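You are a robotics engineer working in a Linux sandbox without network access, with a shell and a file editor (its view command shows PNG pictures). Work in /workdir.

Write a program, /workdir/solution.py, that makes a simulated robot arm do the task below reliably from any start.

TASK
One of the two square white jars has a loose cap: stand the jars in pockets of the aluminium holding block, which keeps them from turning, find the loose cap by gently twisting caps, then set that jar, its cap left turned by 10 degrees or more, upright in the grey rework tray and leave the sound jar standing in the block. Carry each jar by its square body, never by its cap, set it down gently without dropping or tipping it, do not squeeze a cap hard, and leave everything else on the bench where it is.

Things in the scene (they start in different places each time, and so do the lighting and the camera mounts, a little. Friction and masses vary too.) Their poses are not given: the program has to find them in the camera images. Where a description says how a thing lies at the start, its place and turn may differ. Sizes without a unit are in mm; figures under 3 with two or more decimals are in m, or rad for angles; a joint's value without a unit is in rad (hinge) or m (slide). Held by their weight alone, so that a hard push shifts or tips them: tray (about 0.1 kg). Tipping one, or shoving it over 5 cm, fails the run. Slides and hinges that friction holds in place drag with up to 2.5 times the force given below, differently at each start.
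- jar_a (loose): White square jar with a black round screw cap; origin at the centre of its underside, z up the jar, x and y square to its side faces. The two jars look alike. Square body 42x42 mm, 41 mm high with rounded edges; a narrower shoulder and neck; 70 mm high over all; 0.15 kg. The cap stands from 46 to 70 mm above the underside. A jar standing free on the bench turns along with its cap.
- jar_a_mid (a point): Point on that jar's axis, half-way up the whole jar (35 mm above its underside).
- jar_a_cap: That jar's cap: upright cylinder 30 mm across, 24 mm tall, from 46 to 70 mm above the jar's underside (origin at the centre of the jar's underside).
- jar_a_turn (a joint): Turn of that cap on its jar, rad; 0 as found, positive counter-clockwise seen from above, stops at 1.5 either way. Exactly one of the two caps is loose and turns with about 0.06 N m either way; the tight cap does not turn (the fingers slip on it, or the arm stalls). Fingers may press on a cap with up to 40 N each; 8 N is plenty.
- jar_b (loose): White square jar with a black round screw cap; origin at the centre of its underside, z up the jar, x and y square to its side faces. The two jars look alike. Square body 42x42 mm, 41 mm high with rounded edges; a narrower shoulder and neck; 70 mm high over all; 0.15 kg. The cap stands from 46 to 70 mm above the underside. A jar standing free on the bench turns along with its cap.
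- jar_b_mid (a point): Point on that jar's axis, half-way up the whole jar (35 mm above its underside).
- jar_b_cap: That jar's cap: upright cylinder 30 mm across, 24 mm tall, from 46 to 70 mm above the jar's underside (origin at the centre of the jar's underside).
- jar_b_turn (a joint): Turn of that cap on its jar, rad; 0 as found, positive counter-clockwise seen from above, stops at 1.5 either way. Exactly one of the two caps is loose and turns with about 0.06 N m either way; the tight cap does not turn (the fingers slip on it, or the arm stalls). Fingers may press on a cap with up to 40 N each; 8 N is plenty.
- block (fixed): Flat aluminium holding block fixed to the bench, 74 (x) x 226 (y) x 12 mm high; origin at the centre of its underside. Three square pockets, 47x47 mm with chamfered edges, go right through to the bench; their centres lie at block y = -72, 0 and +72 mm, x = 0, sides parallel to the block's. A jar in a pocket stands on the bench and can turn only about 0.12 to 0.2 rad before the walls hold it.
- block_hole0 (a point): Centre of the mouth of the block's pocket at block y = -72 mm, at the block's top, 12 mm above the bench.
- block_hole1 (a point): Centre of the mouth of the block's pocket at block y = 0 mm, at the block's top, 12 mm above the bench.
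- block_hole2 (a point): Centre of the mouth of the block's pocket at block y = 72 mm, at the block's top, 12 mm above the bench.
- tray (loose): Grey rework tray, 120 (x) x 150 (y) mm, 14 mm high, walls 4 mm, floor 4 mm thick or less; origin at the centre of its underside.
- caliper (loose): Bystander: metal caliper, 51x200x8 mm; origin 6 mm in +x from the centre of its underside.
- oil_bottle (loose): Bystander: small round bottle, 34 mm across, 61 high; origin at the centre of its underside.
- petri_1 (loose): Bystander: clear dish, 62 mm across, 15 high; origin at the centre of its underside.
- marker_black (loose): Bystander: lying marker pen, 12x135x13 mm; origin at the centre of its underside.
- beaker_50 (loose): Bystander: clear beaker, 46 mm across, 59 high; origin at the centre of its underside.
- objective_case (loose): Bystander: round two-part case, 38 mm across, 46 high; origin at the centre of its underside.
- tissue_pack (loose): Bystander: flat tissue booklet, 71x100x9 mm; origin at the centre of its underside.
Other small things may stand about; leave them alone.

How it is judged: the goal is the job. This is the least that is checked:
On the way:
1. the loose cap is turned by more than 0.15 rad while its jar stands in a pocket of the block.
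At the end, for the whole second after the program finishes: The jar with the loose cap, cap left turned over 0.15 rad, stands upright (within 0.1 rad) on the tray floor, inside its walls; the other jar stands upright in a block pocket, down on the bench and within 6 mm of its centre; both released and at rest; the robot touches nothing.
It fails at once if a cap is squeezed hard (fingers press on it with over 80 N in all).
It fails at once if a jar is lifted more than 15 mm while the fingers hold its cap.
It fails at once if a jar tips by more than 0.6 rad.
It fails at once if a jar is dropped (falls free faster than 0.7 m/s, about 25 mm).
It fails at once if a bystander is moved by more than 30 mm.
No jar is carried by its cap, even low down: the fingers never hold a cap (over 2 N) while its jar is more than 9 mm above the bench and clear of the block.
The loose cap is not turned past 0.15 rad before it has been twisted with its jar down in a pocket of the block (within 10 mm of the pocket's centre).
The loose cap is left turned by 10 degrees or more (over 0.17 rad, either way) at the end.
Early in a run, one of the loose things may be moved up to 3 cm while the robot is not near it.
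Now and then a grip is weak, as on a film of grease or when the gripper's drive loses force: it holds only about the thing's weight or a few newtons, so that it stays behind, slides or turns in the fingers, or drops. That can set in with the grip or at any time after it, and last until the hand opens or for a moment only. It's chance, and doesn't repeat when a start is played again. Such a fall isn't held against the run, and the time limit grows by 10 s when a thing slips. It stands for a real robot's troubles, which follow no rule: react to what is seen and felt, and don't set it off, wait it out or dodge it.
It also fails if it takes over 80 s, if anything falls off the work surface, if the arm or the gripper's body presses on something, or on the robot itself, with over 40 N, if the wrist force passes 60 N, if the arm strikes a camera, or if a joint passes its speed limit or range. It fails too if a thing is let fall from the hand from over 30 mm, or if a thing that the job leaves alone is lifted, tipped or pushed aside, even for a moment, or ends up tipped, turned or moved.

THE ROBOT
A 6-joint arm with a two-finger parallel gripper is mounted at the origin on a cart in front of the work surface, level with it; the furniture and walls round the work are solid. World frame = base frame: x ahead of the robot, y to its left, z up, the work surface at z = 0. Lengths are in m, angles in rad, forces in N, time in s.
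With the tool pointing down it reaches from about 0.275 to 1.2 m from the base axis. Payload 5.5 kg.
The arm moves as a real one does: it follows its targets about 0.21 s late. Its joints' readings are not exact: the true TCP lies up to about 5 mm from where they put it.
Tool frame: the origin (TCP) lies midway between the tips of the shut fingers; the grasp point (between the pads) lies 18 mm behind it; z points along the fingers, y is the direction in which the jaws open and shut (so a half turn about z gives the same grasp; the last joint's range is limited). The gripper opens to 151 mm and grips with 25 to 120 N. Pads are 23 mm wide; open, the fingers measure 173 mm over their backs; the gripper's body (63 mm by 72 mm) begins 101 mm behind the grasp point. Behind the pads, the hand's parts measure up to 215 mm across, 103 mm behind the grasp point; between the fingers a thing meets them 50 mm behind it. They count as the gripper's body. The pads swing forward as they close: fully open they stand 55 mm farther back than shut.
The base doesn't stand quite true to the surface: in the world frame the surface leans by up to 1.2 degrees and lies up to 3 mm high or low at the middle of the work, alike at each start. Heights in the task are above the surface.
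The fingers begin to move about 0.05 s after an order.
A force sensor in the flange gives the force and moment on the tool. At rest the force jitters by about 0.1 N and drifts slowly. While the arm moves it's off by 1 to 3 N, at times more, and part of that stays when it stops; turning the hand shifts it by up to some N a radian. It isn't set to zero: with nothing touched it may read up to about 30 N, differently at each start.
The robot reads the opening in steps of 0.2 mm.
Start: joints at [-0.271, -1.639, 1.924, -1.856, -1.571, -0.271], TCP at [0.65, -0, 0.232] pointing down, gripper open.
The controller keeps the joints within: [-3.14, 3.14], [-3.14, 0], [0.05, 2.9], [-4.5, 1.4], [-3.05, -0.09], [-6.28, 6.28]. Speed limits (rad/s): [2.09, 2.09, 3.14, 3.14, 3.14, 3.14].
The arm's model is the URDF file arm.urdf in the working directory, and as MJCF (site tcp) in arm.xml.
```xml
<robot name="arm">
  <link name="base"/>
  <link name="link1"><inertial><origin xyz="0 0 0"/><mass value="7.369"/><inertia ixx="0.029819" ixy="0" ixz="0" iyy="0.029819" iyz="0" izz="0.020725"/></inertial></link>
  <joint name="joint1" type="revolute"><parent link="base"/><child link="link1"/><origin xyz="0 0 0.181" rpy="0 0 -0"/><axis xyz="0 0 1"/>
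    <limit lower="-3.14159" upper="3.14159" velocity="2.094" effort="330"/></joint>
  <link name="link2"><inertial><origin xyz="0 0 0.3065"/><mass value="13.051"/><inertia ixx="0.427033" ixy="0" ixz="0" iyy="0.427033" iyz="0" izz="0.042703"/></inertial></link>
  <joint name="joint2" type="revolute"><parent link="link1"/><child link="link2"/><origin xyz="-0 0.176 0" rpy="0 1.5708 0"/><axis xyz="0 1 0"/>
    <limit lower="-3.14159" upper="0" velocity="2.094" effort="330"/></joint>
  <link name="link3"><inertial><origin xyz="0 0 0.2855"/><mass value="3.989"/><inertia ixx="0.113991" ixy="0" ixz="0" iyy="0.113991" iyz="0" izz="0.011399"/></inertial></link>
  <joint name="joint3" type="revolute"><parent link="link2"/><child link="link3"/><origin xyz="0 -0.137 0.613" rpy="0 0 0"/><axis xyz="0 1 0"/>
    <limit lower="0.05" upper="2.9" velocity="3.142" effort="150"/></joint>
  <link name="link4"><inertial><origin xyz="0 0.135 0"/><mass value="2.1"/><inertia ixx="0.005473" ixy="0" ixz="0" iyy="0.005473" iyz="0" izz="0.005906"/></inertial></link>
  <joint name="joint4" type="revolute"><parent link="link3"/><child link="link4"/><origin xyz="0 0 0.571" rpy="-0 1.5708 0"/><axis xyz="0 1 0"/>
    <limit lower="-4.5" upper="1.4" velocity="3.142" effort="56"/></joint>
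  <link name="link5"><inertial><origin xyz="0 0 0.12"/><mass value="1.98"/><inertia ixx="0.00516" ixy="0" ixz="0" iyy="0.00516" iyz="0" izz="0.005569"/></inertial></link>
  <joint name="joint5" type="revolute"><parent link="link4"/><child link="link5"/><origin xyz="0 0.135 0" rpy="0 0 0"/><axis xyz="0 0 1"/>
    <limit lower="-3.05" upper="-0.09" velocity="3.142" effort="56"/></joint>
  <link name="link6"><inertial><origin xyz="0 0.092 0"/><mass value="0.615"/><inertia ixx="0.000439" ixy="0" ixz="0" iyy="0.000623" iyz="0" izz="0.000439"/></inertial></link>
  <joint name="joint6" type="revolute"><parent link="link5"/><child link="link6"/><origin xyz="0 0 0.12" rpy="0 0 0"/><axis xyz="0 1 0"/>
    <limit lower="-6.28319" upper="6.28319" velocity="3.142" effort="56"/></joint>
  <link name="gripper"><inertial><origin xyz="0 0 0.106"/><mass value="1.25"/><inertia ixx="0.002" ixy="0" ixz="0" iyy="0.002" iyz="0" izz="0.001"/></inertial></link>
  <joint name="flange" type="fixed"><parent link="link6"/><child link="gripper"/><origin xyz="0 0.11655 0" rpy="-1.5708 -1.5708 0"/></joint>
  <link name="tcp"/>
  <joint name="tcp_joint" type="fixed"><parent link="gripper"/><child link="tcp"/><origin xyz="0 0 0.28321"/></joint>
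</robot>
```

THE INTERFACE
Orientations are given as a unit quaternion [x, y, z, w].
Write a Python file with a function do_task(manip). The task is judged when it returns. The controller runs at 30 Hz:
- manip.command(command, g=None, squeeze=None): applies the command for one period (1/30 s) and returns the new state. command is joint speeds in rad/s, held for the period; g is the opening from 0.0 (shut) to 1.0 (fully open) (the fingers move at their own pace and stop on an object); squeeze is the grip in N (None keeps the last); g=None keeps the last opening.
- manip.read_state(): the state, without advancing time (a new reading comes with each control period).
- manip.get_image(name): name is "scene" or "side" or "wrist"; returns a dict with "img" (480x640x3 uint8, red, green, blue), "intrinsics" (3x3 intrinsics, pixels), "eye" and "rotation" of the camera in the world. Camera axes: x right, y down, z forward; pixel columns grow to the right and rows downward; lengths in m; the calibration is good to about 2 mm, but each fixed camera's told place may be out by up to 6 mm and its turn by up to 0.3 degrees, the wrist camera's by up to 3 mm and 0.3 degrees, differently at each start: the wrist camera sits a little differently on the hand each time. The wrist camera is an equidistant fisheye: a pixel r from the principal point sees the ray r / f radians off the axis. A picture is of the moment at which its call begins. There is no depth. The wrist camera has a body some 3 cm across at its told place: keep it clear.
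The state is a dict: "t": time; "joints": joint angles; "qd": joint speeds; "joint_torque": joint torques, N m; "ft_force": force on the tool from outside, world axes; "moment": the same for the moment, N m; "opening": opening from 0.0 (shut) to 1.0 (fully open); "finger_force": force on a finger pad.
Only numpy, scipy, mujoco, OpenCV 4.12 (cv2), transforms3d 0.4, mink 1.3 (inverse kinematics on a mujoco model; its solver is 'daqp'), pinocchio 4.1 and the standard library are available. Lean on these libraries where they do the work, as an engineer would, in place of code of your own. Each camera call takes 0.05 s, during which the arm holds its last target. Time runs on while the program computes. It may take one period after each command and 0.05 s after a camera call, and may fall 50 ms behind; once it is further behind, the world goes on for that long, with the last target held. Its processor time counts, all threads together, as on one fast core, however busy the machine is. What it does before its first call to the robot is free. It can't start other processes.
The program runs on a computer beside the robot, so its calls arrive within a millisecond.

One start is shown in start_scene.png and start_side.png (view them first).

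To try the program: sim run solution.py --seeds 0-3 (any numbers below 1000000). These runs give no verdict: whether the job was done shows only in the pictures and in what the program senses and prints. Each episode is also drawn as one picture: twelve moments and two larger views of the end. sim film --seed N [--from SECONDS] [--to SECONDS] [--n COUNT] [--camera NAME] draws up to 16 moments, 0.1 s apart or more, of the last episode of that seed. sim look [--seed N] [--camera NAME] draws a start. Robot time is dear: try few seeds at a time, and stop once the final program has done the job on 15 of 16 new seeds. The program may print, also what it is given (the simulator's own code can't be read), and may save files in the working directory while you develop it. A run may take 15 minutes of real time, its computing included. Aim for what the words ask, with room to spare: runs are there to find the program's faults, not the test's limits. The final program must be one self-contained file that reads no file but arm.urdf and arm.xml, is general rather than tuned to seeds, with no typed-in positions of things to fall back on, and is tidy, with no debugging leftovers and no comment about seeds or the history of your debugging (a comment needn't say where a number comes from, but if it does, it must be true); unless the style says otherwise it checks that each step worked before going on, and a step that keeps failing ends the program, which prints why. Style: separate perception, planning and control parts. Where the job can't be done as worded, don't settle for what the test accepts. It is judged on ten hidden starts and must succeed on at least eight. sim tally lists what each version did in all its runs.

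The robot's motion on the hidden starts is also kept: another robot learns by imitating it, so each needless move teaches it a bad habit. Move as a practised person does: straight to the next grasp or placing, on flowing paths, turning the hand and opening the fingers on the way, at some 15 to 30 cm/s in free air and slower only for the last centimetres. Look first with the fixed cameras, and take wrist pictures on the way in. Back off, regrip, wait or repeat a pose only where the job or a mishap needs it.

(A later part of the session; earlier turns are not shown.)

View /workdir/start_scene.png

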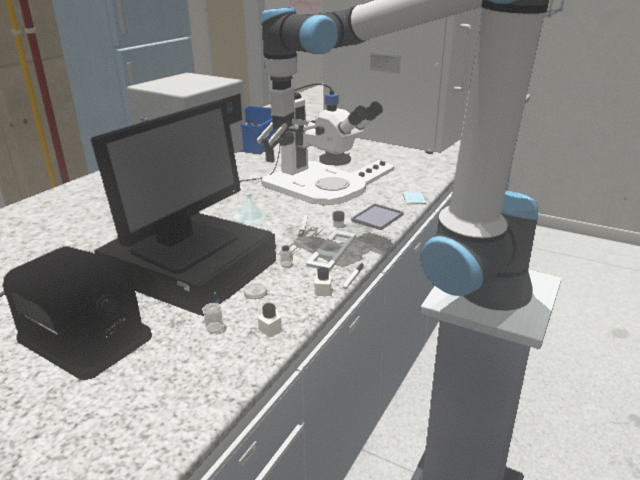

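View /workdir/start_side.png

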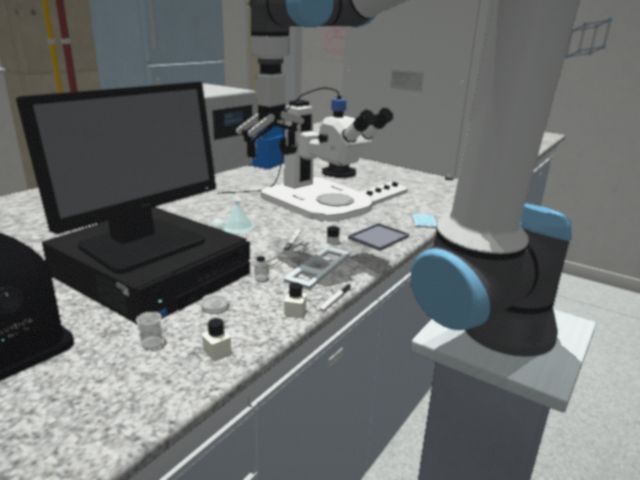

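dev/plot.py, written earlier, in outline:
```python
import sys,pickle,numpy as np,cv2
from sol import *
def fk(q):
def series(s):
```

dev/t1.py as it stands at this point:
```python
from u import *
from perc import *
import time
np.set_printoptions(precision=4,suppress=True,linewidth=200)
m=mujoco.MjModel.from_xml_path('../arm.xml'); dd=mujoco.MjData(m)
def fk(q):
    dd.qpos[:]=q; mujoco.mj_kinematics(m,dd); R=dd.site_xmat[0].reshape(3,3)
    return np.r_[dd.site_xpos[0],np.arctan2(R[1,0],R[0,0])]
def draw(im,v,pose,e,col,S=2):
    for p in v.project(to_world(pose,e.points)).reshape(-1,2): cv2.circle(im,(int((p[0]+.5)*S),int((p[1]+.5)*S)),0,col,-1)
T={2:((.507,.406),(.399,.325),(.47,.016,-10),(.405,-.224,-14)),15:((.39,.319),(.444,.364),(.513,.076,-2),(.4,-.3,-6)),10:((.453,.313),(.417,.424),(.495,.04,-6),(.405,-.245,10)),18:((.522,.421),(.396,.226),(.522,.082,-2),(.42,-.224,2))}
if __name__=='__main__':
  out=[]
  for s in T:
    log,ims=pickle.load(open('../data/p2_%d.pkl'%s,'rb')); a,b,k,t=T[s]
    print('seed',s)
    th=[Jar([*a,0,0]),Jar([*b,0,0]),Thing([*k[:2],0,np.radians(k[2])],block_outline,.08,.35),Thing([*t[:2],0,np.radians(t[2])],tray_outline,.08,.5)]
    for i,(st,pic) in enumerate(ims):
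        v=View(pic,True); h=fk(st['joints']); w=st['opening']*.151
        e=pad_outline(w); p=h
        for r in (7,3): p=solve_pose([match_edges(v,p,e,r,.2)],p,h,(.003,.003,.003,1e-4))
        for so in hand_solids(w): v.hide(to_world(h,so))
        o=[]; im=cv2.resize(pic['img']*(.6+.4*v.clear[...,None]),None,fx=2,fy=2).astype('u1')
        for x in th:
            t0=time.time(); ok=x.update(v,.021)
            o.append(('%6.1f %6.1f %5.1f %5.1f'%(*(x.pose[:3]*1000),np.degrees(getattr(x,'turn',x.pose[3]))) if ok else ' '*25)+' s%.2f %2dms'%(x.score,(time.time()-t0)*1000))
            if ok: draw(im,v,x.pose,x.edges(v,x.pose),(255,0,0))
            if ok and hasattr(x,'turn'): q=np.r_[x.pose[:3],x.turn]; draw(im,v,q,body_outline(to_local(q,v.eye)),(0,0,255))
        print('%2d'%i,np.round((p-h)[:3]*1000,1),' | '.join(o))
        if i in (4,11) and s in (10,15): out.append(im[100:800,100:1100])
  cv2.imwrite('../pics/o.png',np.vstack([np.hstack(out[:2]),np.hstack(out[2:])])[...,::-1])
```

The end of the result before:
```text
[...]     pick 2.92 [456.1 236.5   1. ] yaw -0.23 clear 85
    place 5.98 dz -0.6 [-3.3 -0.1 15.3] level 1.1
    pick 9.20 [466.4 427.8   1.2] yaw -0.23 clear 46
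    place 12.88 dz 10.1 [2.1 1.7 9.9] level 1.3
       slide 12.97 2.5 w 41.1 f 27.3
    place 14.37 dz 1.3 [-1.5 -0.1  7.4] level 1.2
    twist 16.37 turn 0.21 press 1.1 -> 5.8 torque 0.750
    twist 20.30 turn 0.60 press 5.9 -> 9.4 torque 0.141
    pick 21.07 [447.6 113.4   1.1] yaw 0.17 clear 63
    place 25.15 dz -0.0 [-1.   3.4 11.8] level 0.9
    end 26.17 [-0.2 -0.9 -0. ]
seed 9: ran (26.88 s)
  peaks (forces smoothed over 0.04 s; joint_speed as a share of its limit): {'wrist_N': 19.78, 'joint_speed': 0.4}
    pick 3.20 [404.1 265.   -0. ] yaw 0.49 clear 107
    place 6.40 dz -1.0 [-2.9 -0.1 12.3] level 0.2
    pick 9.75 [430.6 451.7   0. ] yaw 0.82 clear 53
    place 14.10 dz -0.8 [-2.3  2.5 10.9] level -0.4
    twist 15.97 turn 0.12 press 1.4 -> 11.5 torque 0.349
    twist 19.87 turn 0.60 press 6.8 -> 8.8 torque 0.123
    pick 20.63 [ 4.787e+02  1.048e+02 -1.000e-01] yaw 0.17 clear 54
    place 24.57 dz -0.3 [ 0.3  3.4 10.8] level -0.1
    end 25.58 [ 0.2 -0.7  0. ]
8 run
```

```bash
cd /workdir/dev; cat > replay.py <<'E'
# replay a recorded run's sensor stream through the current program
import sys,pickle,numpy as np,cv2,sol
class Done(Exception): pass
class M:
    def __init__(s,seed): s.log,s.ims=pickle.load(open('/workdir/data/r%s.pkl'%seed,'rb')); s.i=0; s.j=0
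    def read_state(s): return dict(s.log[0][0],t=0.0)
    def command(s,v,g=None,squeeze=None):
        if s.i>=len(s.log): raise Done
        s.i+=1; return s.log[s.i-1][0]
    def get_image(s,n): s.j+=1; return s.ims[s.j-1][2]
E
cat > t8.py <<'E'
from replay import *
import os; os.chdir('/workdir')
np.set_printoptions(precision=1,suppress=True,linewidth=200)
m=M(sys.argv[1]); job=sol.Job(m); T=[]; up=sol.Scene.update; t0,t1=map(float,sys.argv[2:4])
def upd(self,view,jars):
    r=up(self,view,jars); b=self.block
    if b: print('%.2f'%job.arm.time,job.arm.pose*1000,'block',b in r,b.pose*1000,len(b.history) and (len(b.history[-1].points),'%.2f'%np.median(abs(sol.edge_errors(b.history[-1],b.pose)))),self.pocket(-1)[:2]*1000,self.pocket(1)[:2]*1000)
    if t0<job.arm.time<t1:
        im=cv2.resize((m.ims[m.j-1][2]['img']*(.6+.4*view.clear[...,None])).astype('u1'),None,fx=2,fy=2,interpolation=cv2.INTER_CUBIC)
        for p in view.project(sol.to_world(b.pose,sol.block_outline(sol.to_local(b.pose,view.eye)).points)).reshape(-1,2): cv2.circle(im,(int(p[0]*2+1),int(p[1]*2+1)),1,(255,0,0),-1)
        T.append(im[200:700,0:950])
    return r
sol.Scene.update=upd
try: job.run()
except Done: pass
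T=T[:6]
while len(T)%2: T.append(T[0]*0)
cv2.imwrite('pics/o.png',np.vstack([np.hstack(T[i:i+2]) for i in range(0,len(T),2)])[...,::-1])
E
python t8.py 8 11.5 13.2 | head -60
```

View /workdir/pics/o.png

```text
0.68 [645.1  11.3 225.7  -0.3] block False [453.   45.    0.   87.3] 0 [459.3 -26.7] [446.7 116.7]
1.03 [597.7  66.8 197.5 -21.1] block False [453.   45.    0.   87.3] 0 [459.3 -26.7] [446.7 116.7]
1.38 [ 532.5  142.6  158.8 -160.1] block True [452.1  43.7   0.8  83.7] (31, '0.24') [458.1 -28.1] [446.1 115.4]
1.63 [ 487.8  195.4  131.5 -290.3] block True [451.8  43.4   0.9  83.5] (42, '0.22') [457.8 -28.3] [445.8 115.2]
1.88 [ 463.   228.2  112.5 -392.7] block True [452.   43.    1.   84.4] (47, '0.24') [458.  -28.8] [445.9 114.7]
2.20 [ 457.   236.3   92.  -247.9] block True [452.2  42.8   1.1  85.1] (48, '0.30') [458.3 -28.9] [446.1 114.6]
2.48 [ 456.4  236.6   62.4 -243.5] block True [452.2  42.7   0.7  84.9] (42, '0.27') [458.3 -29. ] [446.1 114.5]
pick 2.92 [456.1 236.5   1. ] yaw -0.23 clear 85
  closed 3.18 w 41.3 f 25.6
  grip [  0.2   0.1 -20.5]
3.62 [ 455.6  236.4   27.  -228.5] block True [452.2  42.9   1.   84.8] (33, '0.18') [458.3 -28.8] [446.1 114.7]
3.97 [ 456.2  232.6   79.6 -218.1] block True [452.2  42.6   1.2  84.4] (45, '0.14') [458.3 -29.2] [446.1 114.3]
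4.32 [452.2 181.7 108.9 -88.2] block True [452.5  41.8   1.4  85. ] (42, '0.38') [458.6 -30. ] [446.4 113.5]
4.57 [448.1 134.7 110.4  31.1] block True [452.9  41.5   1.7  86.5] (37, '0.29') [459.1 -30.2] [446.6 113.2]
4.85 [446.9 115.5  91.6  79.4] block True [453.   41.6   1.5  85.8] (32, '0.37') [459.2 -30.1] [446.9 113.4]
place 5.98 dz -0.6 [-3.3 -0.1 15.3] level 1.1
6.17 [446.5 113.1  20.8  86.5] block True [453.2  41.7   1.2  85.3] (25, '0.17') [459.4 -30. ] [447.1 113.5]
6.52 [446.2 113.1  33.2  86.4] block True [453.3  41.9   1.5  85.2] (25, '0.12') [459.5 -29.9] [447.2 113.6]
6.87 [447.9 121.6  89.1  79.7] block True [453.2  42.    1.7  85.1] (30, '0.21') [459.4 -29.7] [447.1 113.8]
7.22 [452.8 187.4 110.1  29.6] block True [452.9  42.3   1.6  84.4] (32, '0.25') [459.  -29.4] [446.9 114.1]
7.57 [459.4 279.7 111.5 -40.5] block True [452.2  42.9   1.1  83.2] (30, '0.42') [458.2 -28.9] [446.2 114.6]
7.88 [ 465.2  364.2  111.6 -105.5] block False [452.2  42.9   1.1  83.2] (30, '0.42') [458.2 -28.9] [446.2 114.6]
8.13 [ 467.5  411.1  110.1 -142.7] block False [452.2  42.9   1.1  83.2] (30, '0.42') [458.2 -28.9] [446.2 114.6]
8.45 [ 467.   426.3   94.9 -164.6] block False [452.2  42.9   1.1  83.2] (30, '0.42') [458.2 -28.9] [446.2 114.6]
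8.77 [ 466.7  427.9   62.9 -192.4] block False [452.2  42.9   1.1  83.2] (30, '0.42') [458.2 -28.9] [446.2 114.6]
pick 9.20 [466.4 427.8   1.2] yaw -0.23 clear 46
  closed 9.47 w 41.7 f 24.7
  grip [ -0.    0.1 -20.6]
9.90 [ 466.   427.6   27.3 -235. ] block False [452.2  42.9   1.1  83.2] (30, '0.42') [458.2 -28.9] [446.2 114.6]
10.25 [ 466.7  423.7   79.9 -231.8] block False [452.2  42.9   1.1  83.2] (30, '0.42') [458.2 -28.9] [446.2 114.6]
10.60 [ 466.1  367.2  109.4 -192.5] block False [452.2  42.9   1.1  83.2] (30, '0.42') [458.2 -28.9] [446.2 114.6]
10.95 [ 464.7  275.4  111.4 -129.2] block True [452.   42.6   1.5  85. ] (34, '0.21') [458.1 -29.1] [445.9 114.3]
11.30 [463.1 181.2 111.4 -63.5] block True [452.5  42.4   2.   84.7] (30, '0.39') [458.6 -29.4] [446.4 114.1]
11.65 [461.5  86.9 111.2   2.5] block True [453.   40.9   1.3  83.5] (28, '0.39') [459.  -30.8] [447.  112.7]
11.90 [460.4  21.7 111.1  48.1] block True [453.5  40.3   1.2  85.1] (20, '0.36') [459.6 -31.4] [447.3 112.1]
12.15 [459.8 -19.9 105.9  76. ] block True [453.9  40.2   0.8  85.3] (18, '0.27') [460.  -31.6] [447.8 111.9]
place 12.88 dz 10.1 [2.1 1.7 9.9] level 1.3
   slide 12.97 2.5 w 41.1 f 27.3
12.97 [460.6 -31.8  30.3  85.3] block True [454.3  40.3   0.3  85.6] (18, '0.17') [460.5 -31.4] [448.1 112.1]
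place 14.37 dz 1.3 [-1.5 -0.1  7.4] level 1.2
14.55 [461.7 -30.5  22.2  85.3] block False [454.3  40.3   0.3  85.6] (18, '0.17') [460.5 -31.4] [448.1 112.1]
14.87 [461.3 -30.4  28.8  85.3] block False [454.3  40.3   0.3  85.6] (18, '0.17') [460.5 -31.4] [448.1 112.1]
  closed 15.57 w 28.3 f 24.8
twist 16.37 turn 0.21 press 1.1 -> 5.8 torque 0.750
16.45 [461.5 -30.5  53.1 324.7] block True [454.4  40.3   0.3  85. ] (20, '0.09') [460.5 -31.4] [448.3 112.1]
16.80 [461.5 -30.5  60.5 297.6] block True [454.3  40.3   0.4  85.3] (19, '0.14') [460.4 -31.4] [448.2 112.1]
17.15 [460.9 -17.4  89.9 244.7] block True [454.2  40.6   0.5  84.7] (17, '0.23') [460.3 -31.1] [448.1 112.4]
17.50 [454.7  54.2  95.9 -25.2] block True [453.8  41.1   0.4  83. ] (22, '0.44') [459.7 -30.6] [447.8 112.9]
17.75 [ 450.    97.8   95.7 -188.3] block True [453.3  41.3   0.5  82.8] (21, '0.29') [459.3 -30.4] [447.4 113.1]
18.07 [ 448.1  110.8   89.2 -235.6] block True [453.3  41.7   1.1  84.4] (20, '0.15') [459.3 -30.1] [447.2 113.4]
  closed 18.93 w 28.3 f 24.6
twist 20.30 turn 0.60 press 5.9 -> 9.4 torque 0.141
20.38 [447.5 112.9  53.2 376.5] block False [453.3  41.7   1.1  84.4] (20, '0.15') [459.3 -30.1] [447.2 113.4]
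20.70 [447.8 113.   46.8 276.4] block False [453.3  41.7   1.1  84.4] (20, '0.15') [459.3 -30.1] [447.2 113.4]
pick 21.07 [447.6 113.4   1.1] yaw 0.17 clear 63
  closed 21.33 w 41.3 f 24.9
  grip [  0.5   0.2 -20.6]
21.77 [447.1 113.2  27.2 164.3] block False [453.3  41.7   1.1  84.4] (20, '0.15') [459.3 -30.1] [447.2 113.4]
22.12 [447.7 108.8  79.7 164.6] block True [453.3  41.5   1.3  84.4] (18, '0.15') [459.3 -30.2] [447.2 113.2]
22.47 [444.3  52.7 108.9 164.8] block True [453.3  40.4   0.9  84.7] (23, '0.13') [459.4 -31.4] [447.3 112.1]
```

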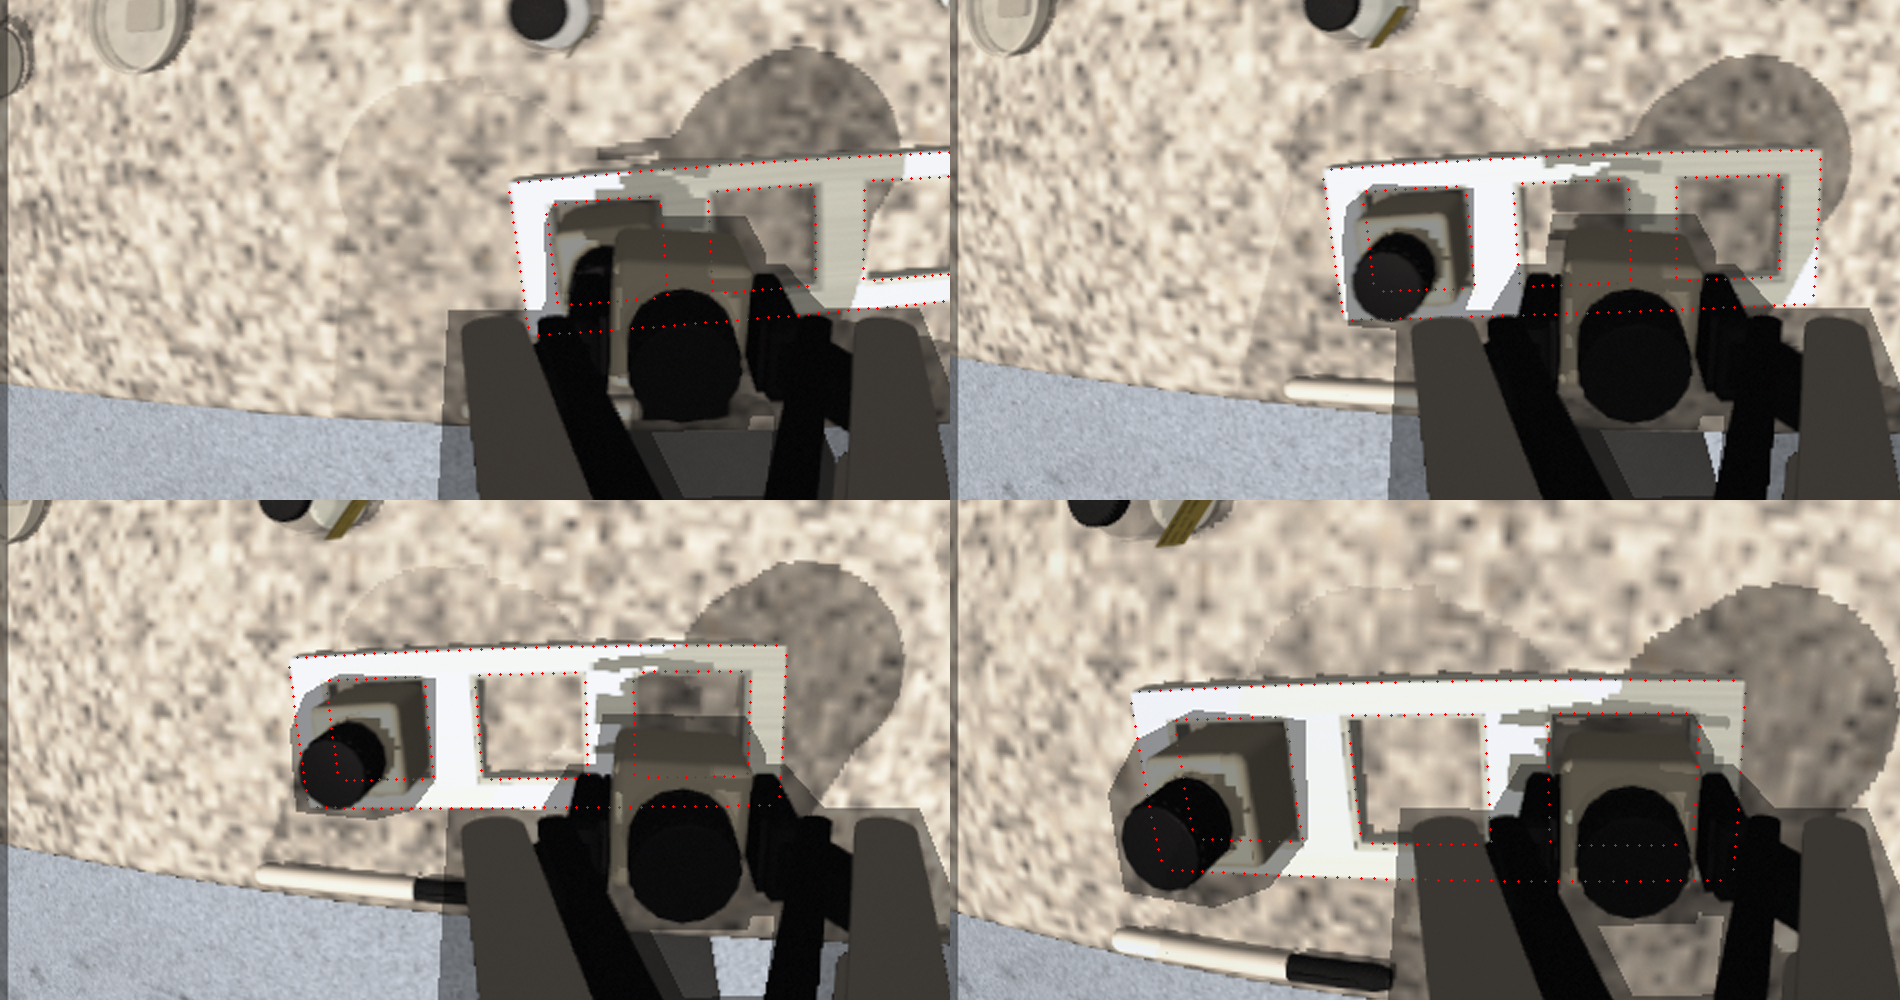

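```bash
cd /workdir/dev; python - <<'E'
from plot import *
np.set_printoptions(precision=2,suppress=True,linewidth=200)
d=series(8)
for a,b in ((9.3,9.7),(12.4,13.3),(13.6,14.5)):
  for i in np.where((d['t']>a)&(d['t']<b))[0]: print('%.2f'%d['t'][i],d['P'][i]*[1000,1000,1000,1],d['F'][i],'%.3f %.1f %.1f'%(d['M'][i],d['w'][i],d['ff'][i]))
  print()
ims=[(s['t'],p) for n,s,p in d['ims'] if n=='wrist' and (3.1<s['t']<3.3 or 4.7<s['t']<6.2 or 9.4<s['t']<9.55 or 12<s['t']<14.9)]
T=[]
for t,p in ims[:8]:
    im=cv2.resize((255*(p['img'][170:350,260:440]/255.)**.6).astype('u1'),None,fx=2.7,fy=2.7,interpolation=cv2.INTER_CUBIC); cv2.putText(im,'%.2f'%t,(5,20),0,.7,(255,0,0),2); T.append(im)
while len(T)%4: T.append(T[0]*0)
cv2.imwrite('../pics/o.png',np.vstack([np.hstack(T[i:i+4]) for i in range(0,len(T),4)])[...,::-1])
E
```

View /workdir/pics/o.png

```text
9.33 [466.35 427.81  21.76  -0.23] [-1.74  1.55  3.52] -0.003 48.4 0.0
9.37 [466.36 427.81  21.62  -0.23] [-2.33 -0.67  7.84] 0.018 43.1 3.1
9.40 [466.71 427.99  21.88  -0.23] [-2.    1.17 10.49] 0.004 41.7 24.4
9.43 [466.74 428.02  21.86  -0.23] [-3.92  0.19 12.9 ] -0.004 41.7 24.6
9.47 [466.76 428.03  21.85  -0.23] [-4.23  0.26 13.49] -0.012 41.7 24.7
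9.50 [466.79 428.04  21.85  -0.23] [-4.34  0.28 13.92] -0.006 41.7 24.7
9.58 [466.83 428.07  21.84  -0.23] [-4.41  0.25 14.45] -0.012 41.7 24.7
9.62 [466.84 428.08  21.85  -0.23] [-4.09  0.16 13.8 ] -0.009 41.7 24.7
9.65 [466.83 428.07  21.87  -0.23] [-3.38  1.14 11.38] -0.018 41.7 24.5
9.68 [466.79 428.05  21.96  -0.23] [-0.83  2.63  5.29] 0.004 41.7 24.7

12.42 [460.01 -30.9   65.41   0.08] [ 0.69 -1.37  1.75] -0.004 41.7 25.1
12.45 [460.   -31.09  61.2    0.08] [ 0.95 -1.05  2.74] -0.006 41.7 25.1
12.48 [459.97 -31.22  57.38   0.08] [1.17 0.17 2.41] 0.004 41.7 25.1
12.52 [460.   -31.34  53.99   0.08] [ 0.2  -0.88  1.86] -0.009 41.7 25.1
12.55 [460.   -31.41  50.95   0.08] [0.43 0.37 1.3 ] 0.005 41.7 25.1
12.58 [459.96 -31.44  48.2    0.09] [ 0.23 -0.75  1.5 ] 0.003 41.7 25.1
12.62 [459.94 -31.47  45.74   0.09] [0.4  0.3  1.69] 0.011 41.7 25.1
12.65 [459.94 -31.49  43.52   0.09] [-0.29 -0.1   2.54] -0.000 41.7 25.1
12.68 [459.95 -31.51  41.48   0.09] [0.14 0.05 1.35] 0.002 41.7 25.1
12.72 [459.95 -31.52  39.58   0.09] [1.09 0.21 1.88] 0.009 41.7 25.1
12.75 [459.96 -31.53  37.78   0.09] [ 1.   -0.22  2.05] -0.004 41.7 25.1
12.78 [459.97 -31.54  36.05   0.09] [0.81 0.6  1.91] 0.019 41.7 25.1
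12.82 [459.98 -31.56  34.38   0.09] [0.42 0.1  2.87] 0.005 41.7 25.1
12.85 [459.99 -31.58  32.77   0.09] [0.39 0.21 5.37] -0.005 41.7 25.4
12.88 [460.28 -31.65  31.47   0.09] [ 2.44  1.45 11.7 ] 0.014 41.5 24.1
12.92 [460.61 -31.82  30.34   0.09] [0.49 0.38 1.28] -0.001 41.1 27.3
13.00 [460.22 -31.59  28.78   0.09] [ 3.87 -0.03  0.53] -0.045 41.1 27.1
13.03 [460.25 -31.56  29.08   0.09] [4.53 0.69 0.31] -0.044 38.6 82.3
13.07 [460.33 -31.58  29.52   0.09] [ 3.39 -0.03  0.95] -0.037 38.6 82.2
13.10 [460.37 -31.58  29.96   0.09] [2.42 0.42 0.88] -0.029 38.6 82.3
13.13 [460.42 -31.53  30.43   0.09] [1.87 0.19 0.8 ] -0.018 38.6 82.3
13.17 [460.48 -31.44  30.91   0.09] [1.39 0.21 1.15] -0.007 38.6 82.4
13.20 [460.56 -31.32  31.4    0.09] [0.58 0.64 0.66] 0.011 38.6 82.4
13.23 [460.68 -31.18  31.9    0.09] [ 0.67 -0.01  0.75] 0.009 38.6 82.4
13.27 [460.83 -31.05  32.38   0.09] [1.02 0.13 0.98] -0.001 38.6 82.4

13.63 [461.58 -30.51  33.68   0.09] [ 0.88 -0.29  2.35] 0.004 38.6 82.4
13.67 [461.6  -30.51  33.27   0.09] [0.63 0.16 2.19] 0.006 38.6 82.4
13.70 [461.61 -30.51  32.71   0.09] [0.52 0.22 2.02] 0.001 38.6 82.4
13.73 [461.62 -30.5   32.04   0.09] [-0.3   0.24  1.87] -0.002 38.6 82.4
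13.77 [461.6  -30.49  31.28   0.09] [0.14 0.74 2.45] 0.003 38.6 82.4
13.80 [461.59 -30.48  30.5    0.09] [0.9  1.19 2.02] 0.017 38.6 82.4
13.83 [461.57 -30.47  29.74   0.09] [1.05 0.73 1.81] 0.025 38.6 82.4
13.87 [461.55 -30.46  29.02   0.09] [0.45 0.48 1.99] 0.015 38.6 82.4
13.90 [461.54 -30.46  28.37   0.09] [0.81 0.79 1.67] 0.010 38.6 82.4
13.93 [461.53 -30.45  27.79   0.09] [0.74 0.93 2.36] 0.016 38.6 82.4
13.97 [461.53 -30.45  27.26   0.09] [0.7  0.09 2.22] 0.008 38.6 82.4
14.00 [461.53 -30.45  26.78   0.09] [0.78 0.59 1.75] 0.014 38.6 82.4
14.03 [461.53 -30.45  26.33   0.09] [0.33 0.6  1.99] 0.020 38.6 82.4
14.07 [461.53 -30.45  25.91   0.09] [0.24 0.87 1.88] 0.013 38.6 82.4
14.10 [461.54 -30.45  25.52   0.09] [0.28 0.87 1.88] 0.010 38.6 82.4
14.13 [461.54 -30.45  25.14   0.09] [0.14 0.53 2.2 ] 0.010 38.6 82.4
14.17 [461.55 -30.46  24.77   0.09] [0.41 0.28 1.87] 0.011 38.6 82.4
14.20 [461.55 -30.46  24.41   0.09] [ 0.52 -0.18  1.97] 0.002 38.6 82.4
14.23 [461.55 -30.46  24.06   0.09] [0.51 0.28 1.73] 0.012 38.6 82.4
14.27 [461.55 -30.46  23.71   0.09] [0.59 0.42 1.95] 0.007 38.6 82.4
14.30 [461.55 -30.46  23.37   0.09] [0.59 0.03 2.56] 0.010 38.6 82.4
14.33 [461.55 -30.46  23.03   0.09] [0.79 0.43 2.28] 0.006 38.6 82.4
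14.37 [461.58 -30.48  22.72   0.09] [-1.15  0.43  9.26] -0.019 38.6 83.3
14.40 [461.79 -30.59  22.57   0.09] [-1.35  0.06 14.05] -0.039 38.6 83.8
14.43 [462.02 -30.69  22.49   0.09] [ 1.53 -0.64  2.65] 0.015 40.2 47.3
14.47 [461.79 -30.58  22.23   0.09] [0.95 0.4  3.54] 0.011 44.9 0.0
```

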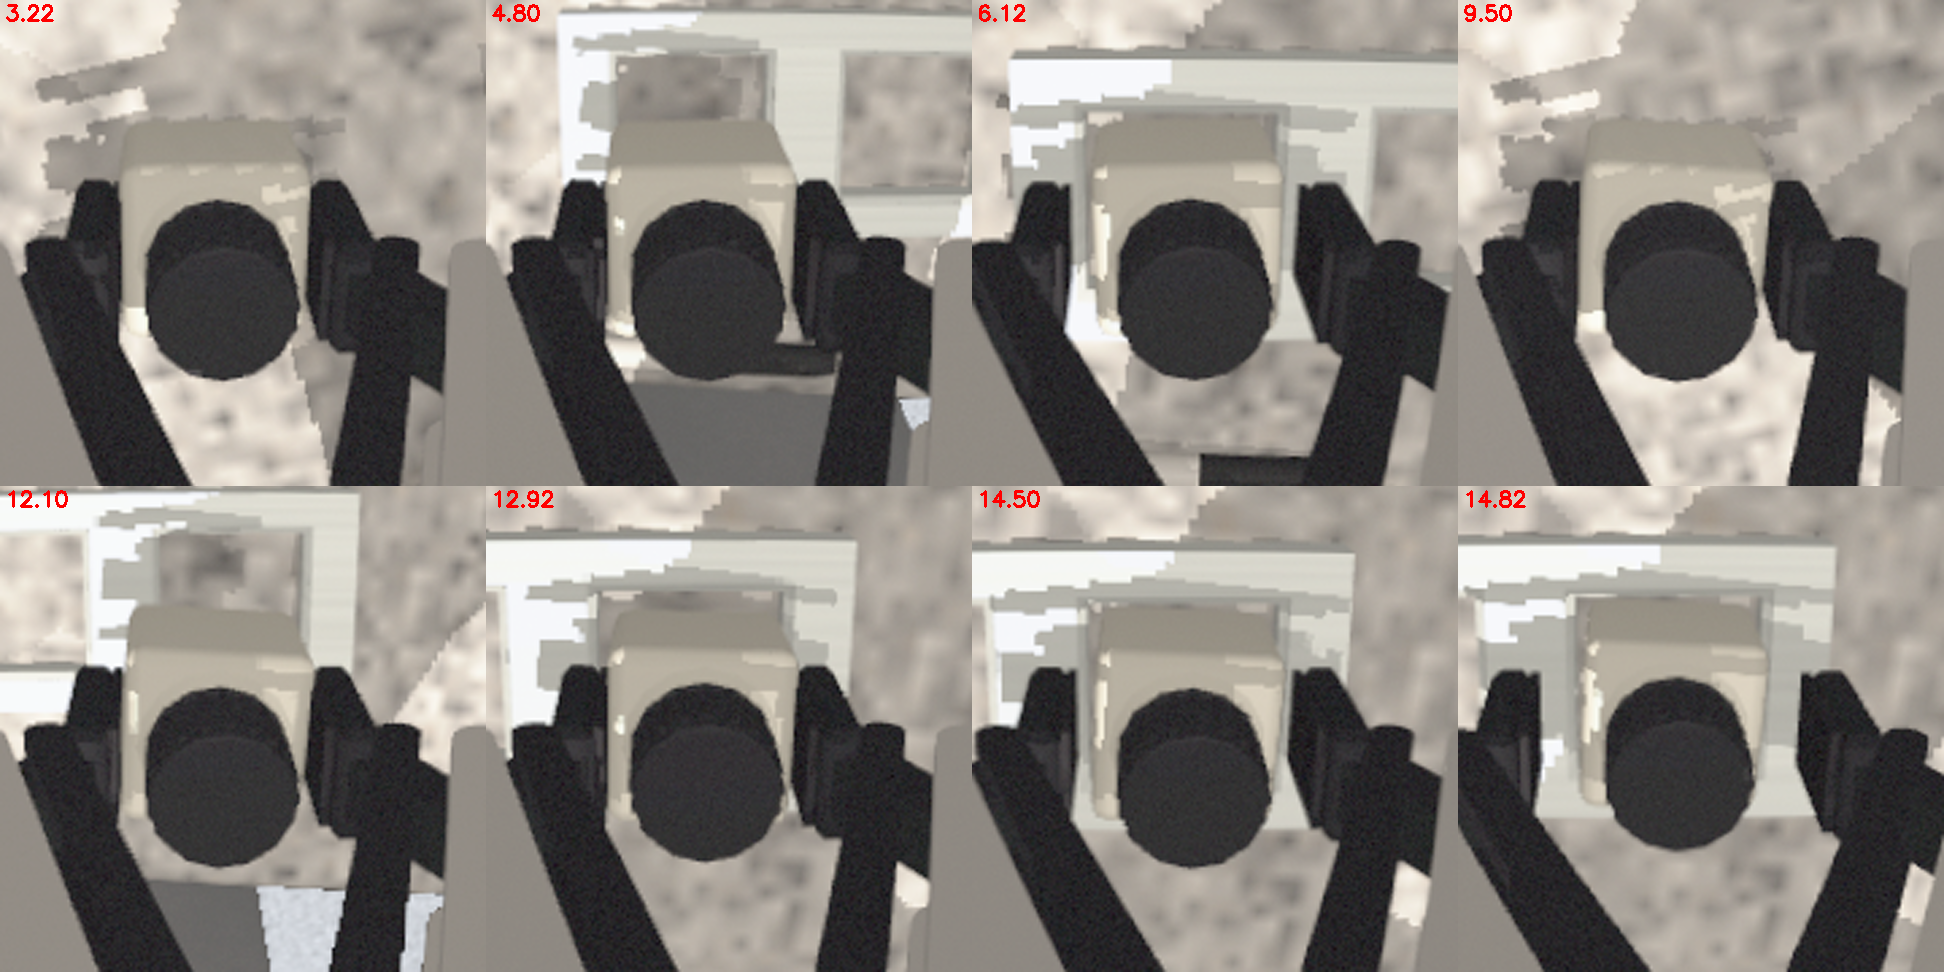

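```bash
cd /workdir/dev; cat > t9.py <<'E'
from replay import *
import os,io,contextlib; os.chdir('/workdir')
from sol import *
np.set_printoptions(precision=1,suppress=True,linewidth=200)
up=sol.Scene.update; R=[]; E=[]
for seed in (1,3,4,5,6,7,8,9):
  m=M(seed); job=sol.Job(m); rows=[]
  def upd(self,view,jars):
    v2=copy.deepcopy(view); r=up(self,view,jars); b=self.block
    if b and b in r:
      mt=b.history[-1]; e=edge_errors(mt,b.pose); eye=to_local(b.pose,view.eye); sc=np.linalg.norm(to_world(b.pose,mt.points)-view.eye,axis=1)/.371
      for p,x,s in zip(mt.points,e,sc):
        if abs(abs(p[0])-.037)<1e-4: k='outer',np.sign(p[0])
        elif abs(abs(p[0])-.0255)<1e-4: k='mouth',np.sign(p[0])
        elif abs(abs(p[0])-.0235)<1e-4: k='low',np.sign(p[0])
        else: continue
        E.append((k,-x*s))
      for j in jars:
        for i in (-1,1):
          P=self.pocket(i)
          if j in r and np.linalg.norm((j.pose-P)[:2])<.006:
            ed=cap_outline(to_local(j.pose,view.eye)); f=fit_outline(v2,np.r_[j.pose[:2],b.pose[2],j.pose[3]],ed,.1,(.02,.02,1e-5,1e-5))
            if f and len(f[1].points)>=14: rows.append((job.arm.time,i,*to_local(P,view.eye)*1000,*to_local(P,f[0][:3])[:2]*1000,np.mean(edge_errors(f[1],f[0]))))
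    return r
  sol.Scene.update=upd
  with contextlib.redirect_stdout(io.StringIO()):
    try: job.run()
    except Done: pass
  if seed in (3,8,9): print(seed); print(np.array(rows))
  rows=np.array(rows); k=(rows[:,0]<14)&(rows[:,0]>5); a=rows[k]; a=a[a[:,1]==1]
  X=np.c_[np.ones(len(a)),a[:,2]/a[:,4]]; Y=np.c_[np.ones(len(a)),a[:,3]/a[:,4]]
  print(seed,'x',np.linalg.lstsq(X,a[:,5],rcond=None)[0],'y',np.linalg.lstsq(Y,a[:,6],rcond=None)[0], 'first',a[0,5:7])
for k in sorted(set(k for k,_ in E)): x=[v for kk,v in E if kk==k]; print(k,len(x),np.percentile(x,[10,25,50,75,90]))
E
python t9.py
```

```text
1 x [-0.8  3.1] y [0.2 1.7] first [0.4 0.3]
3
[[   6.6    1.    85.9   13.4  242.     0.3   -0.2    0.2]
 [   7.     1.    85.7   13.2  253.8    0.4   -0.3    0.2]
 [   7.3    1.    86.6   20.8  309.8    0.1   -0.     0.2]
 [   7.7    1.    87.8   80.9  330.7    0.1    0.5    0.1]
 [   8.1    1.    88.9  164.9  332.7   -0.2    0.8    0.1]
 [   8.3    1.    89.3  214.1  333.    -0.1    0.8    0. ]
 [  10.8    1.    88.   177.7  331.     0.1    0.3    0. ]
 [  11.2    1.    88.1   91.8  332.4    0.4    0.1   -0. ]
 [  11.8    1.    87.1  -75.   331.9    0.7   -1.2   -0.2]
 [  15.5    1.    82.2 -112.   274.3    0.4   -0.9    0.1]
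 [  15.5   -1.    82.2   32.   274.3    0.8   -0.4    0.1]
 [  15.8    1.    83.  -114.   281.5    0.4   -0.6    0.1]
 [  15.8   -1.    83.    30.   281.5    0.7    0.1    0.2]
 [  21.4   -1.    68.7  106.3  329.6    0.2    0.6   -0. ]
 [  21.8   -1.    42.7   19.4  331.5    0.6    0.2    0. ]
 [  22.1   -1.    15.5  -70.2  331.8    0.5   -1.    -0.1]
 [  22.4   -1.    -9.4 -149.9  332.1    0.3   -1.3   -0. ]
 [  22.7   -1.   -23.7 -192.2  328.8    0.3   -1.3   -0. ]
 [  24.8   -1.   -28.5 -205.3  320.5    0.3   -0.9    0.1]]
3 x [-0.4  2.2] y [-0.4  2. ] first [ 0.3 -0.2]
4 x [-0.3  2.8] y [0.1 1.5] first [0.7 0. ]
5 x [-0.5  2.8] y [-0.5  1.4] first [ 0.5 -0.1]
6 x [-0.3  2.9] y [0.3 0.4] first [0.8 0.1]
7 x [-0.9  2.5] y [0.1 1.5] first [0.1 0.2]
8
[[   6.2    1.    86.5   12.7  242.     0.3   -0.2    0.4]
 [   6.5    1.    86.3   12.5  253.9    0.1   -0.3    0.4]
 [   6.9    1.    88.5   20.2  309.7   -0.2   -0.2    0.3]
 [   7.6    1.   114.9  165.4  332.8   -0.8    1.4    0.3]
 [  11.     1.   120.3  153.   332.2   -0.4    0.     0.4]
 [  11.9    1.    92.9  -81.5  332.2    0.    -1.8    0.4]
 [  12.2    1.    87.9 -120.3  327.5    0.1   -1.4    0.3]
 [  13.     1.    87.  -131.5  252.4   -0.    -1.1    0.4]
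 [  16.4   -1.    82.6   34.1  275.1    0.6    0.8    0.2]
 [  16.4    1.    82.6 -109.9  275.1   -0.2   -0.9    0.3]
 [  16.8   -1.    83.6   31.7  282.4    0.5    0.7    0.1]
 [  16.8    1.    83.6 -112.3  282.4   -0.3   -0.8    0.2]
 [  17.2   -1.    85.6   40.3  311.7    0.4    0.9    0.2]
 [  17.2    1.    85.6 -103.7  311.7   -0.3   -0.5    0.4]
 [  17.5   -1.    90.    88.4  317.9    0.     1.4    0.5]
 [  17.8   -1.    88.7  117.6  317.5    0.3    1.1    0.1]
 [  17.8    1.    88.7  -26.4  317.5   -0.4   -0.1    0.2]
 [  18.1   -1.    87.5  126.1  310.5    0.5    0.8    0.2]
 [  18.1    1.    87.5  -17.9  310.5   -0.2   -0.7    0.3]
 [  22.1   -1.    86.   159.3  300.7    0.2    0.5    0.2]
 [  22.5   -1.    77.8  104.9  330.4    0.6    0.4    0.6]
 [  23.2   -1.    49.6  -77.   333.5    0.7   -0.8    0.3]
 [  23.5   -1.    34.8 -170.4  334.7    0.7   -0.6    0.4]
 [  23.8   -1.    23.8 -234.1  335.2    0.6   -0.5    0.2]]
8 x [ 0.5 -1.8] y [-0.5  2.3] first [ 0.3 -0.2]
9
[[   6.6    1.    86.3   14.5  241.5    1.1   -0.4    0.1]
 [   6.9    1.    86.2   14.1  253.1    1.1   -0.7    0. ]
 [   7.3    1.    86.4   23.6  308.9    1.1   -0.6    0.1]
 [   8.     1.    72.1  208.2  333.1    0.5    0.6    0.2]
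 [   8.6    1.    51.7  381.8  334.7    0.6   -0.2   -0. ]
 [   8.9    1.    45.3  412.9  325.8    0.3   -0.4    0. ]
 [   9.2    1.    43.5  417.1  299.2    0.5   -0.4    0. ]
 [  10.5    1.    42.8  416.8  250.7    0.3   -2.3   -0.2]
 [  10.8    1.    43.6  413.3  303.2    0.6   -1.2    0. ]
 [  11.2    1.    50.6  352.8  332.5    0.8   -0.7   -0. ]
 [  11.5    1.    60.8  252.7  334.2    1.1   -0.5   -0. ]
 [  12.6    1.    82.6  -61.6  332.6    1.2   -1.3    0.2]
 [  12.8    1.    85.  -113.3  329.1    1.1   -1.4    0.1]
 [  14.3   -1.    86.5   14.5  241.6    0.9   -0.3    0. ]
 [  14.3    1.    86.5 -129.5  241.6    1.    -1.3    0.2]
 [  14.6   -1.    86.3   14.5  248.3    0.9   -0.5    0. ]
 [  14.6    1.    86.3 -129.5  248.3    0.9   -1.5    0.1]
 [  16.1   -1.    83.5   27.1  273.6    0.7    0.5   -0.1]
 [  16.1    1.    83.5 -116.9  273.6    1.    -1.5    0.1]
 [  16.4   -1.    84.3   24.9  280.9    0.5    0.3   -0. ]
 [  16.4    1.    84.3 -119.1  280.9    0.9   -1.5    0. ]
 [  16.8   -1.    85.7   34.1  310.1    0.5    0.7   -0.1]
 [  16.8    1.    85.7 -109.9  310.1    1.    -1.3    0.1]
 [  17.1   -1.    89.    86.2  316.     0.2    1.6    0. ]
 [  17.4   -1.    88.1  118.6  315.7    0.3    0.7    0.1]
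 [  17.4    1.    88.1  -25.4  315.7    0.9   -1.1    0.1]
 [  17.7   -1.    87.4  128.4  308.7    0.4    0.5    0.1]
 [  17.7    1.    87.4  -15.6  308.7    1.    -1.2    0.1]
 [  21.7   -1.    85.8  160.5  300.2    0.1    0.     0.1]
 [  22.7   -1.    59.3  -77.6  332.7    0.6   -1.1    0.1]
 [  23.1   -1.    48.2 -170.8  333.4    0.5   -1.1    0. ]
 [  23.3   -1.    40.1 -219.2  332.3    0.4   -0.8   -0.1]
 [  25.6   -1.    36.7 -235.3  324.2    0.2   -0.2   -0.1]]
9 x [0.1 3. ] y [-0.7 -0.1] first [ 1.1 -0.4]
('low', np.float64(-1.0)) 647 [-0.4 -0.2 -0.1  0.   0.2]
('low', np.float64(1.0)) 35 [-0.3 -0.3 -0.2 -0.1 -0. ]
('mouth', np.float64(-1.0)) 102 [-2.1 -1.8 -1.6  0.3  0.5]
('mouth', np.float64(1.0)) 996 [-1.4  0.   0.3  0.5  0.6]
('outer', np.float64(-1.0)) 1373 [-0.5 -0.3 -0.2 -0.   0.1]
('outer', np.float64(1.0)) 2408 [-0.3 -0.2 -0.   0.1  0.2]
```

```bash
cd /workdir/dev; cat > t10.py <<'E'
from replay import *
import os,io,contextlib; os.chdir('/workdir')
from sol import *
np.set_printoptions(precision=1,suppress=True,linewidth=250)
def body_outline2(eye):
    half = np.full(2, JAR_WIDTH / 2)
    parts = []
    for side in SIDES:
        parts.append(side_edges((0, 0), half - 0.0005, side, JAR_BODY_TOP - 0.001, -1, 0.011, 0.004))
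        if side[0] @ eye > JAR_WIDTH:
            parts.append(side_edges((0, 0), half, side, 0.001, -1, 0.011, 0.004))
    return join(parts)
def sup(view,pos,yaw,c):
    pose=np.append(pos[:3],yaw); eye=to_local(pose,view.eye); e=body_outline2(eye)
    px,n=draw_edges(view,pose,e); rise=edge_profiles(view,px,n,np.arange(-2,2.1,.5))
    mid=e.points[:,2]; cov=np.zeros(len(mid),bool)
    for h in (.05,.06,.07):
        ray=mid+(eye-mid)*((h-mid[:,2])/(eye[2]-mid[:,2]))[:,None]; cov|=np.hypot(ray[:,0],ray[:,1])<.017
    r=(np.tanh(rise/c)*~cov[:,None]).reshape(-1,3,rise.shape[1]).mean(1)
    return (np.maximum(r,-.7*r).max(1)**2).sum()
def peak(v):
    s=2*v+np.roll(v,1)+np.roll(v,-1); b=s.argmax(); a,t,c=s[b-1],s[b],s[(b+1)%len(s)]
    return (b+.5*(a-c)/min(a-2*t+c,-1e-9))*90/len(v)
up=sol.Scene.update; errs=[]; tiles=[]
for seed in (1,3,4,5,6,7,8,9):
  m=M(seed); job=sol.Job(m); rows={}; done=set(); tile=[]
  def upd(self,view,jars):
    v2=copy.deepcopy(view); r=up(self,view,jars)
    if job.hold: done.add(job.hold.jar)
    if 1.8<job.arm.time and not tile:
        im=m.ims[m.j-1][2]['img'].copy()
        for (p,rad),z,c in zip(self.bystanders,(.061,.046,.059),((255,0,0),(0,200,0),(0,0,255))):
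            a=np.linspace(0,6.3,30); cv2.polylines(im,[view.project(np.c_[p[0]+rad*np.cos(a),p[1]+rad*np.sin(a),a*0+z]).astype('i4')],False,c,1)
        for p in view.project(np.c_[self.furniture,self.furniture[:,0]*0]): cv2.circle(im,(int(p[0]),int(p[1])),0,(255,255,0))
        tile.append(im[:340])
    for j in jars:
      if j in r and j not in done and np.linalg.norm((j.pose-job.arm.pose)[:2])<.25:
        rows.setdefault(j,[]).append([peak(np.array([j.body_support(v2,y) for y in j.YAWS]))]+[peak(np.array([sup(v2,j.pose,y,c) for y in j.YAWS])) for c in (.1,.25)])
    return r
  sol.Scene.update=upd
  with contextlib.redirect_stdout(io.StringIO()):
    try: job.run()
    except Done: pass
  tiles+=tile
  for j,a in rows.items():
    a=np.array(a); ref=np.degrees(np.angle(np.exp(4j*np.radians(a[:,1:])).sum())/4); e=wrap(a-ref,90); errs.append(e)
    if seed in (8,1): print(seed,'%.1f'%ref); print(e.T)
e=np.abs(np.vstack(errs)); print(np.percentile(e,[50,80,95,100],axis=0))
cv2.imwrite('pics/o.png',np.vstack([np.hstack(tiles[i:i+2]) for i in range(0,8,2)])[...,::-1])
E
python t10.py
```

View /workdir/pics/o.png

```text
1 -12.3
[[ 9.4  0.8  1.4  3.1]
 [ 0.2  0.3  0.  -0.1]
 [ 0.  -0.3 -0.  -0.1]]
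1 4.3
[[-0.2  0.5 -0.  -0.4  0.2  0.1  2.1 -0.7  3.  -0.4  1.3]
 [ 0.4  0.1 -0.1 -0.7 -0.2 -0.3  0.4 -0.4  0.5  0.8 -0.2]
 [ 0.1  0.1  0.  -0.3  0.   0.3 -0.1 -0.7  0.2  0.2  0. ]]
8 -12.5
[[-15.9   6.5  -1.8   0.4   0. ]
 [ -3.1  -0.4  -0.8   1.2   1.7]
 [ -0.3  -0.3  -0.4   1.1   1.3]]
8 -16.8
[[ -9.8 -10.2 -10.4   8.7   8.5   8.7   4.4   7.7   6.6   6.5   2.4   1.9   2. ]
 [ -0.8  -0.2  -0.5  -0.7  -0.4  -0.5  -0.8   3.3  -0.9   4.8   1.1   0.9   0.1]
 [ -0.9  -0.6  -0.6  -0.6  -0.6  -0.6  -0.5  -0.5  -0.9  -0.9   0.7   0.6   0.2]]
[[ 1.9  0.5  0.3]
 [ 4.2  1.2  0.7]
 [ 8.6  2.6  1.2]
 [31.6 26.4  2.1]]
```

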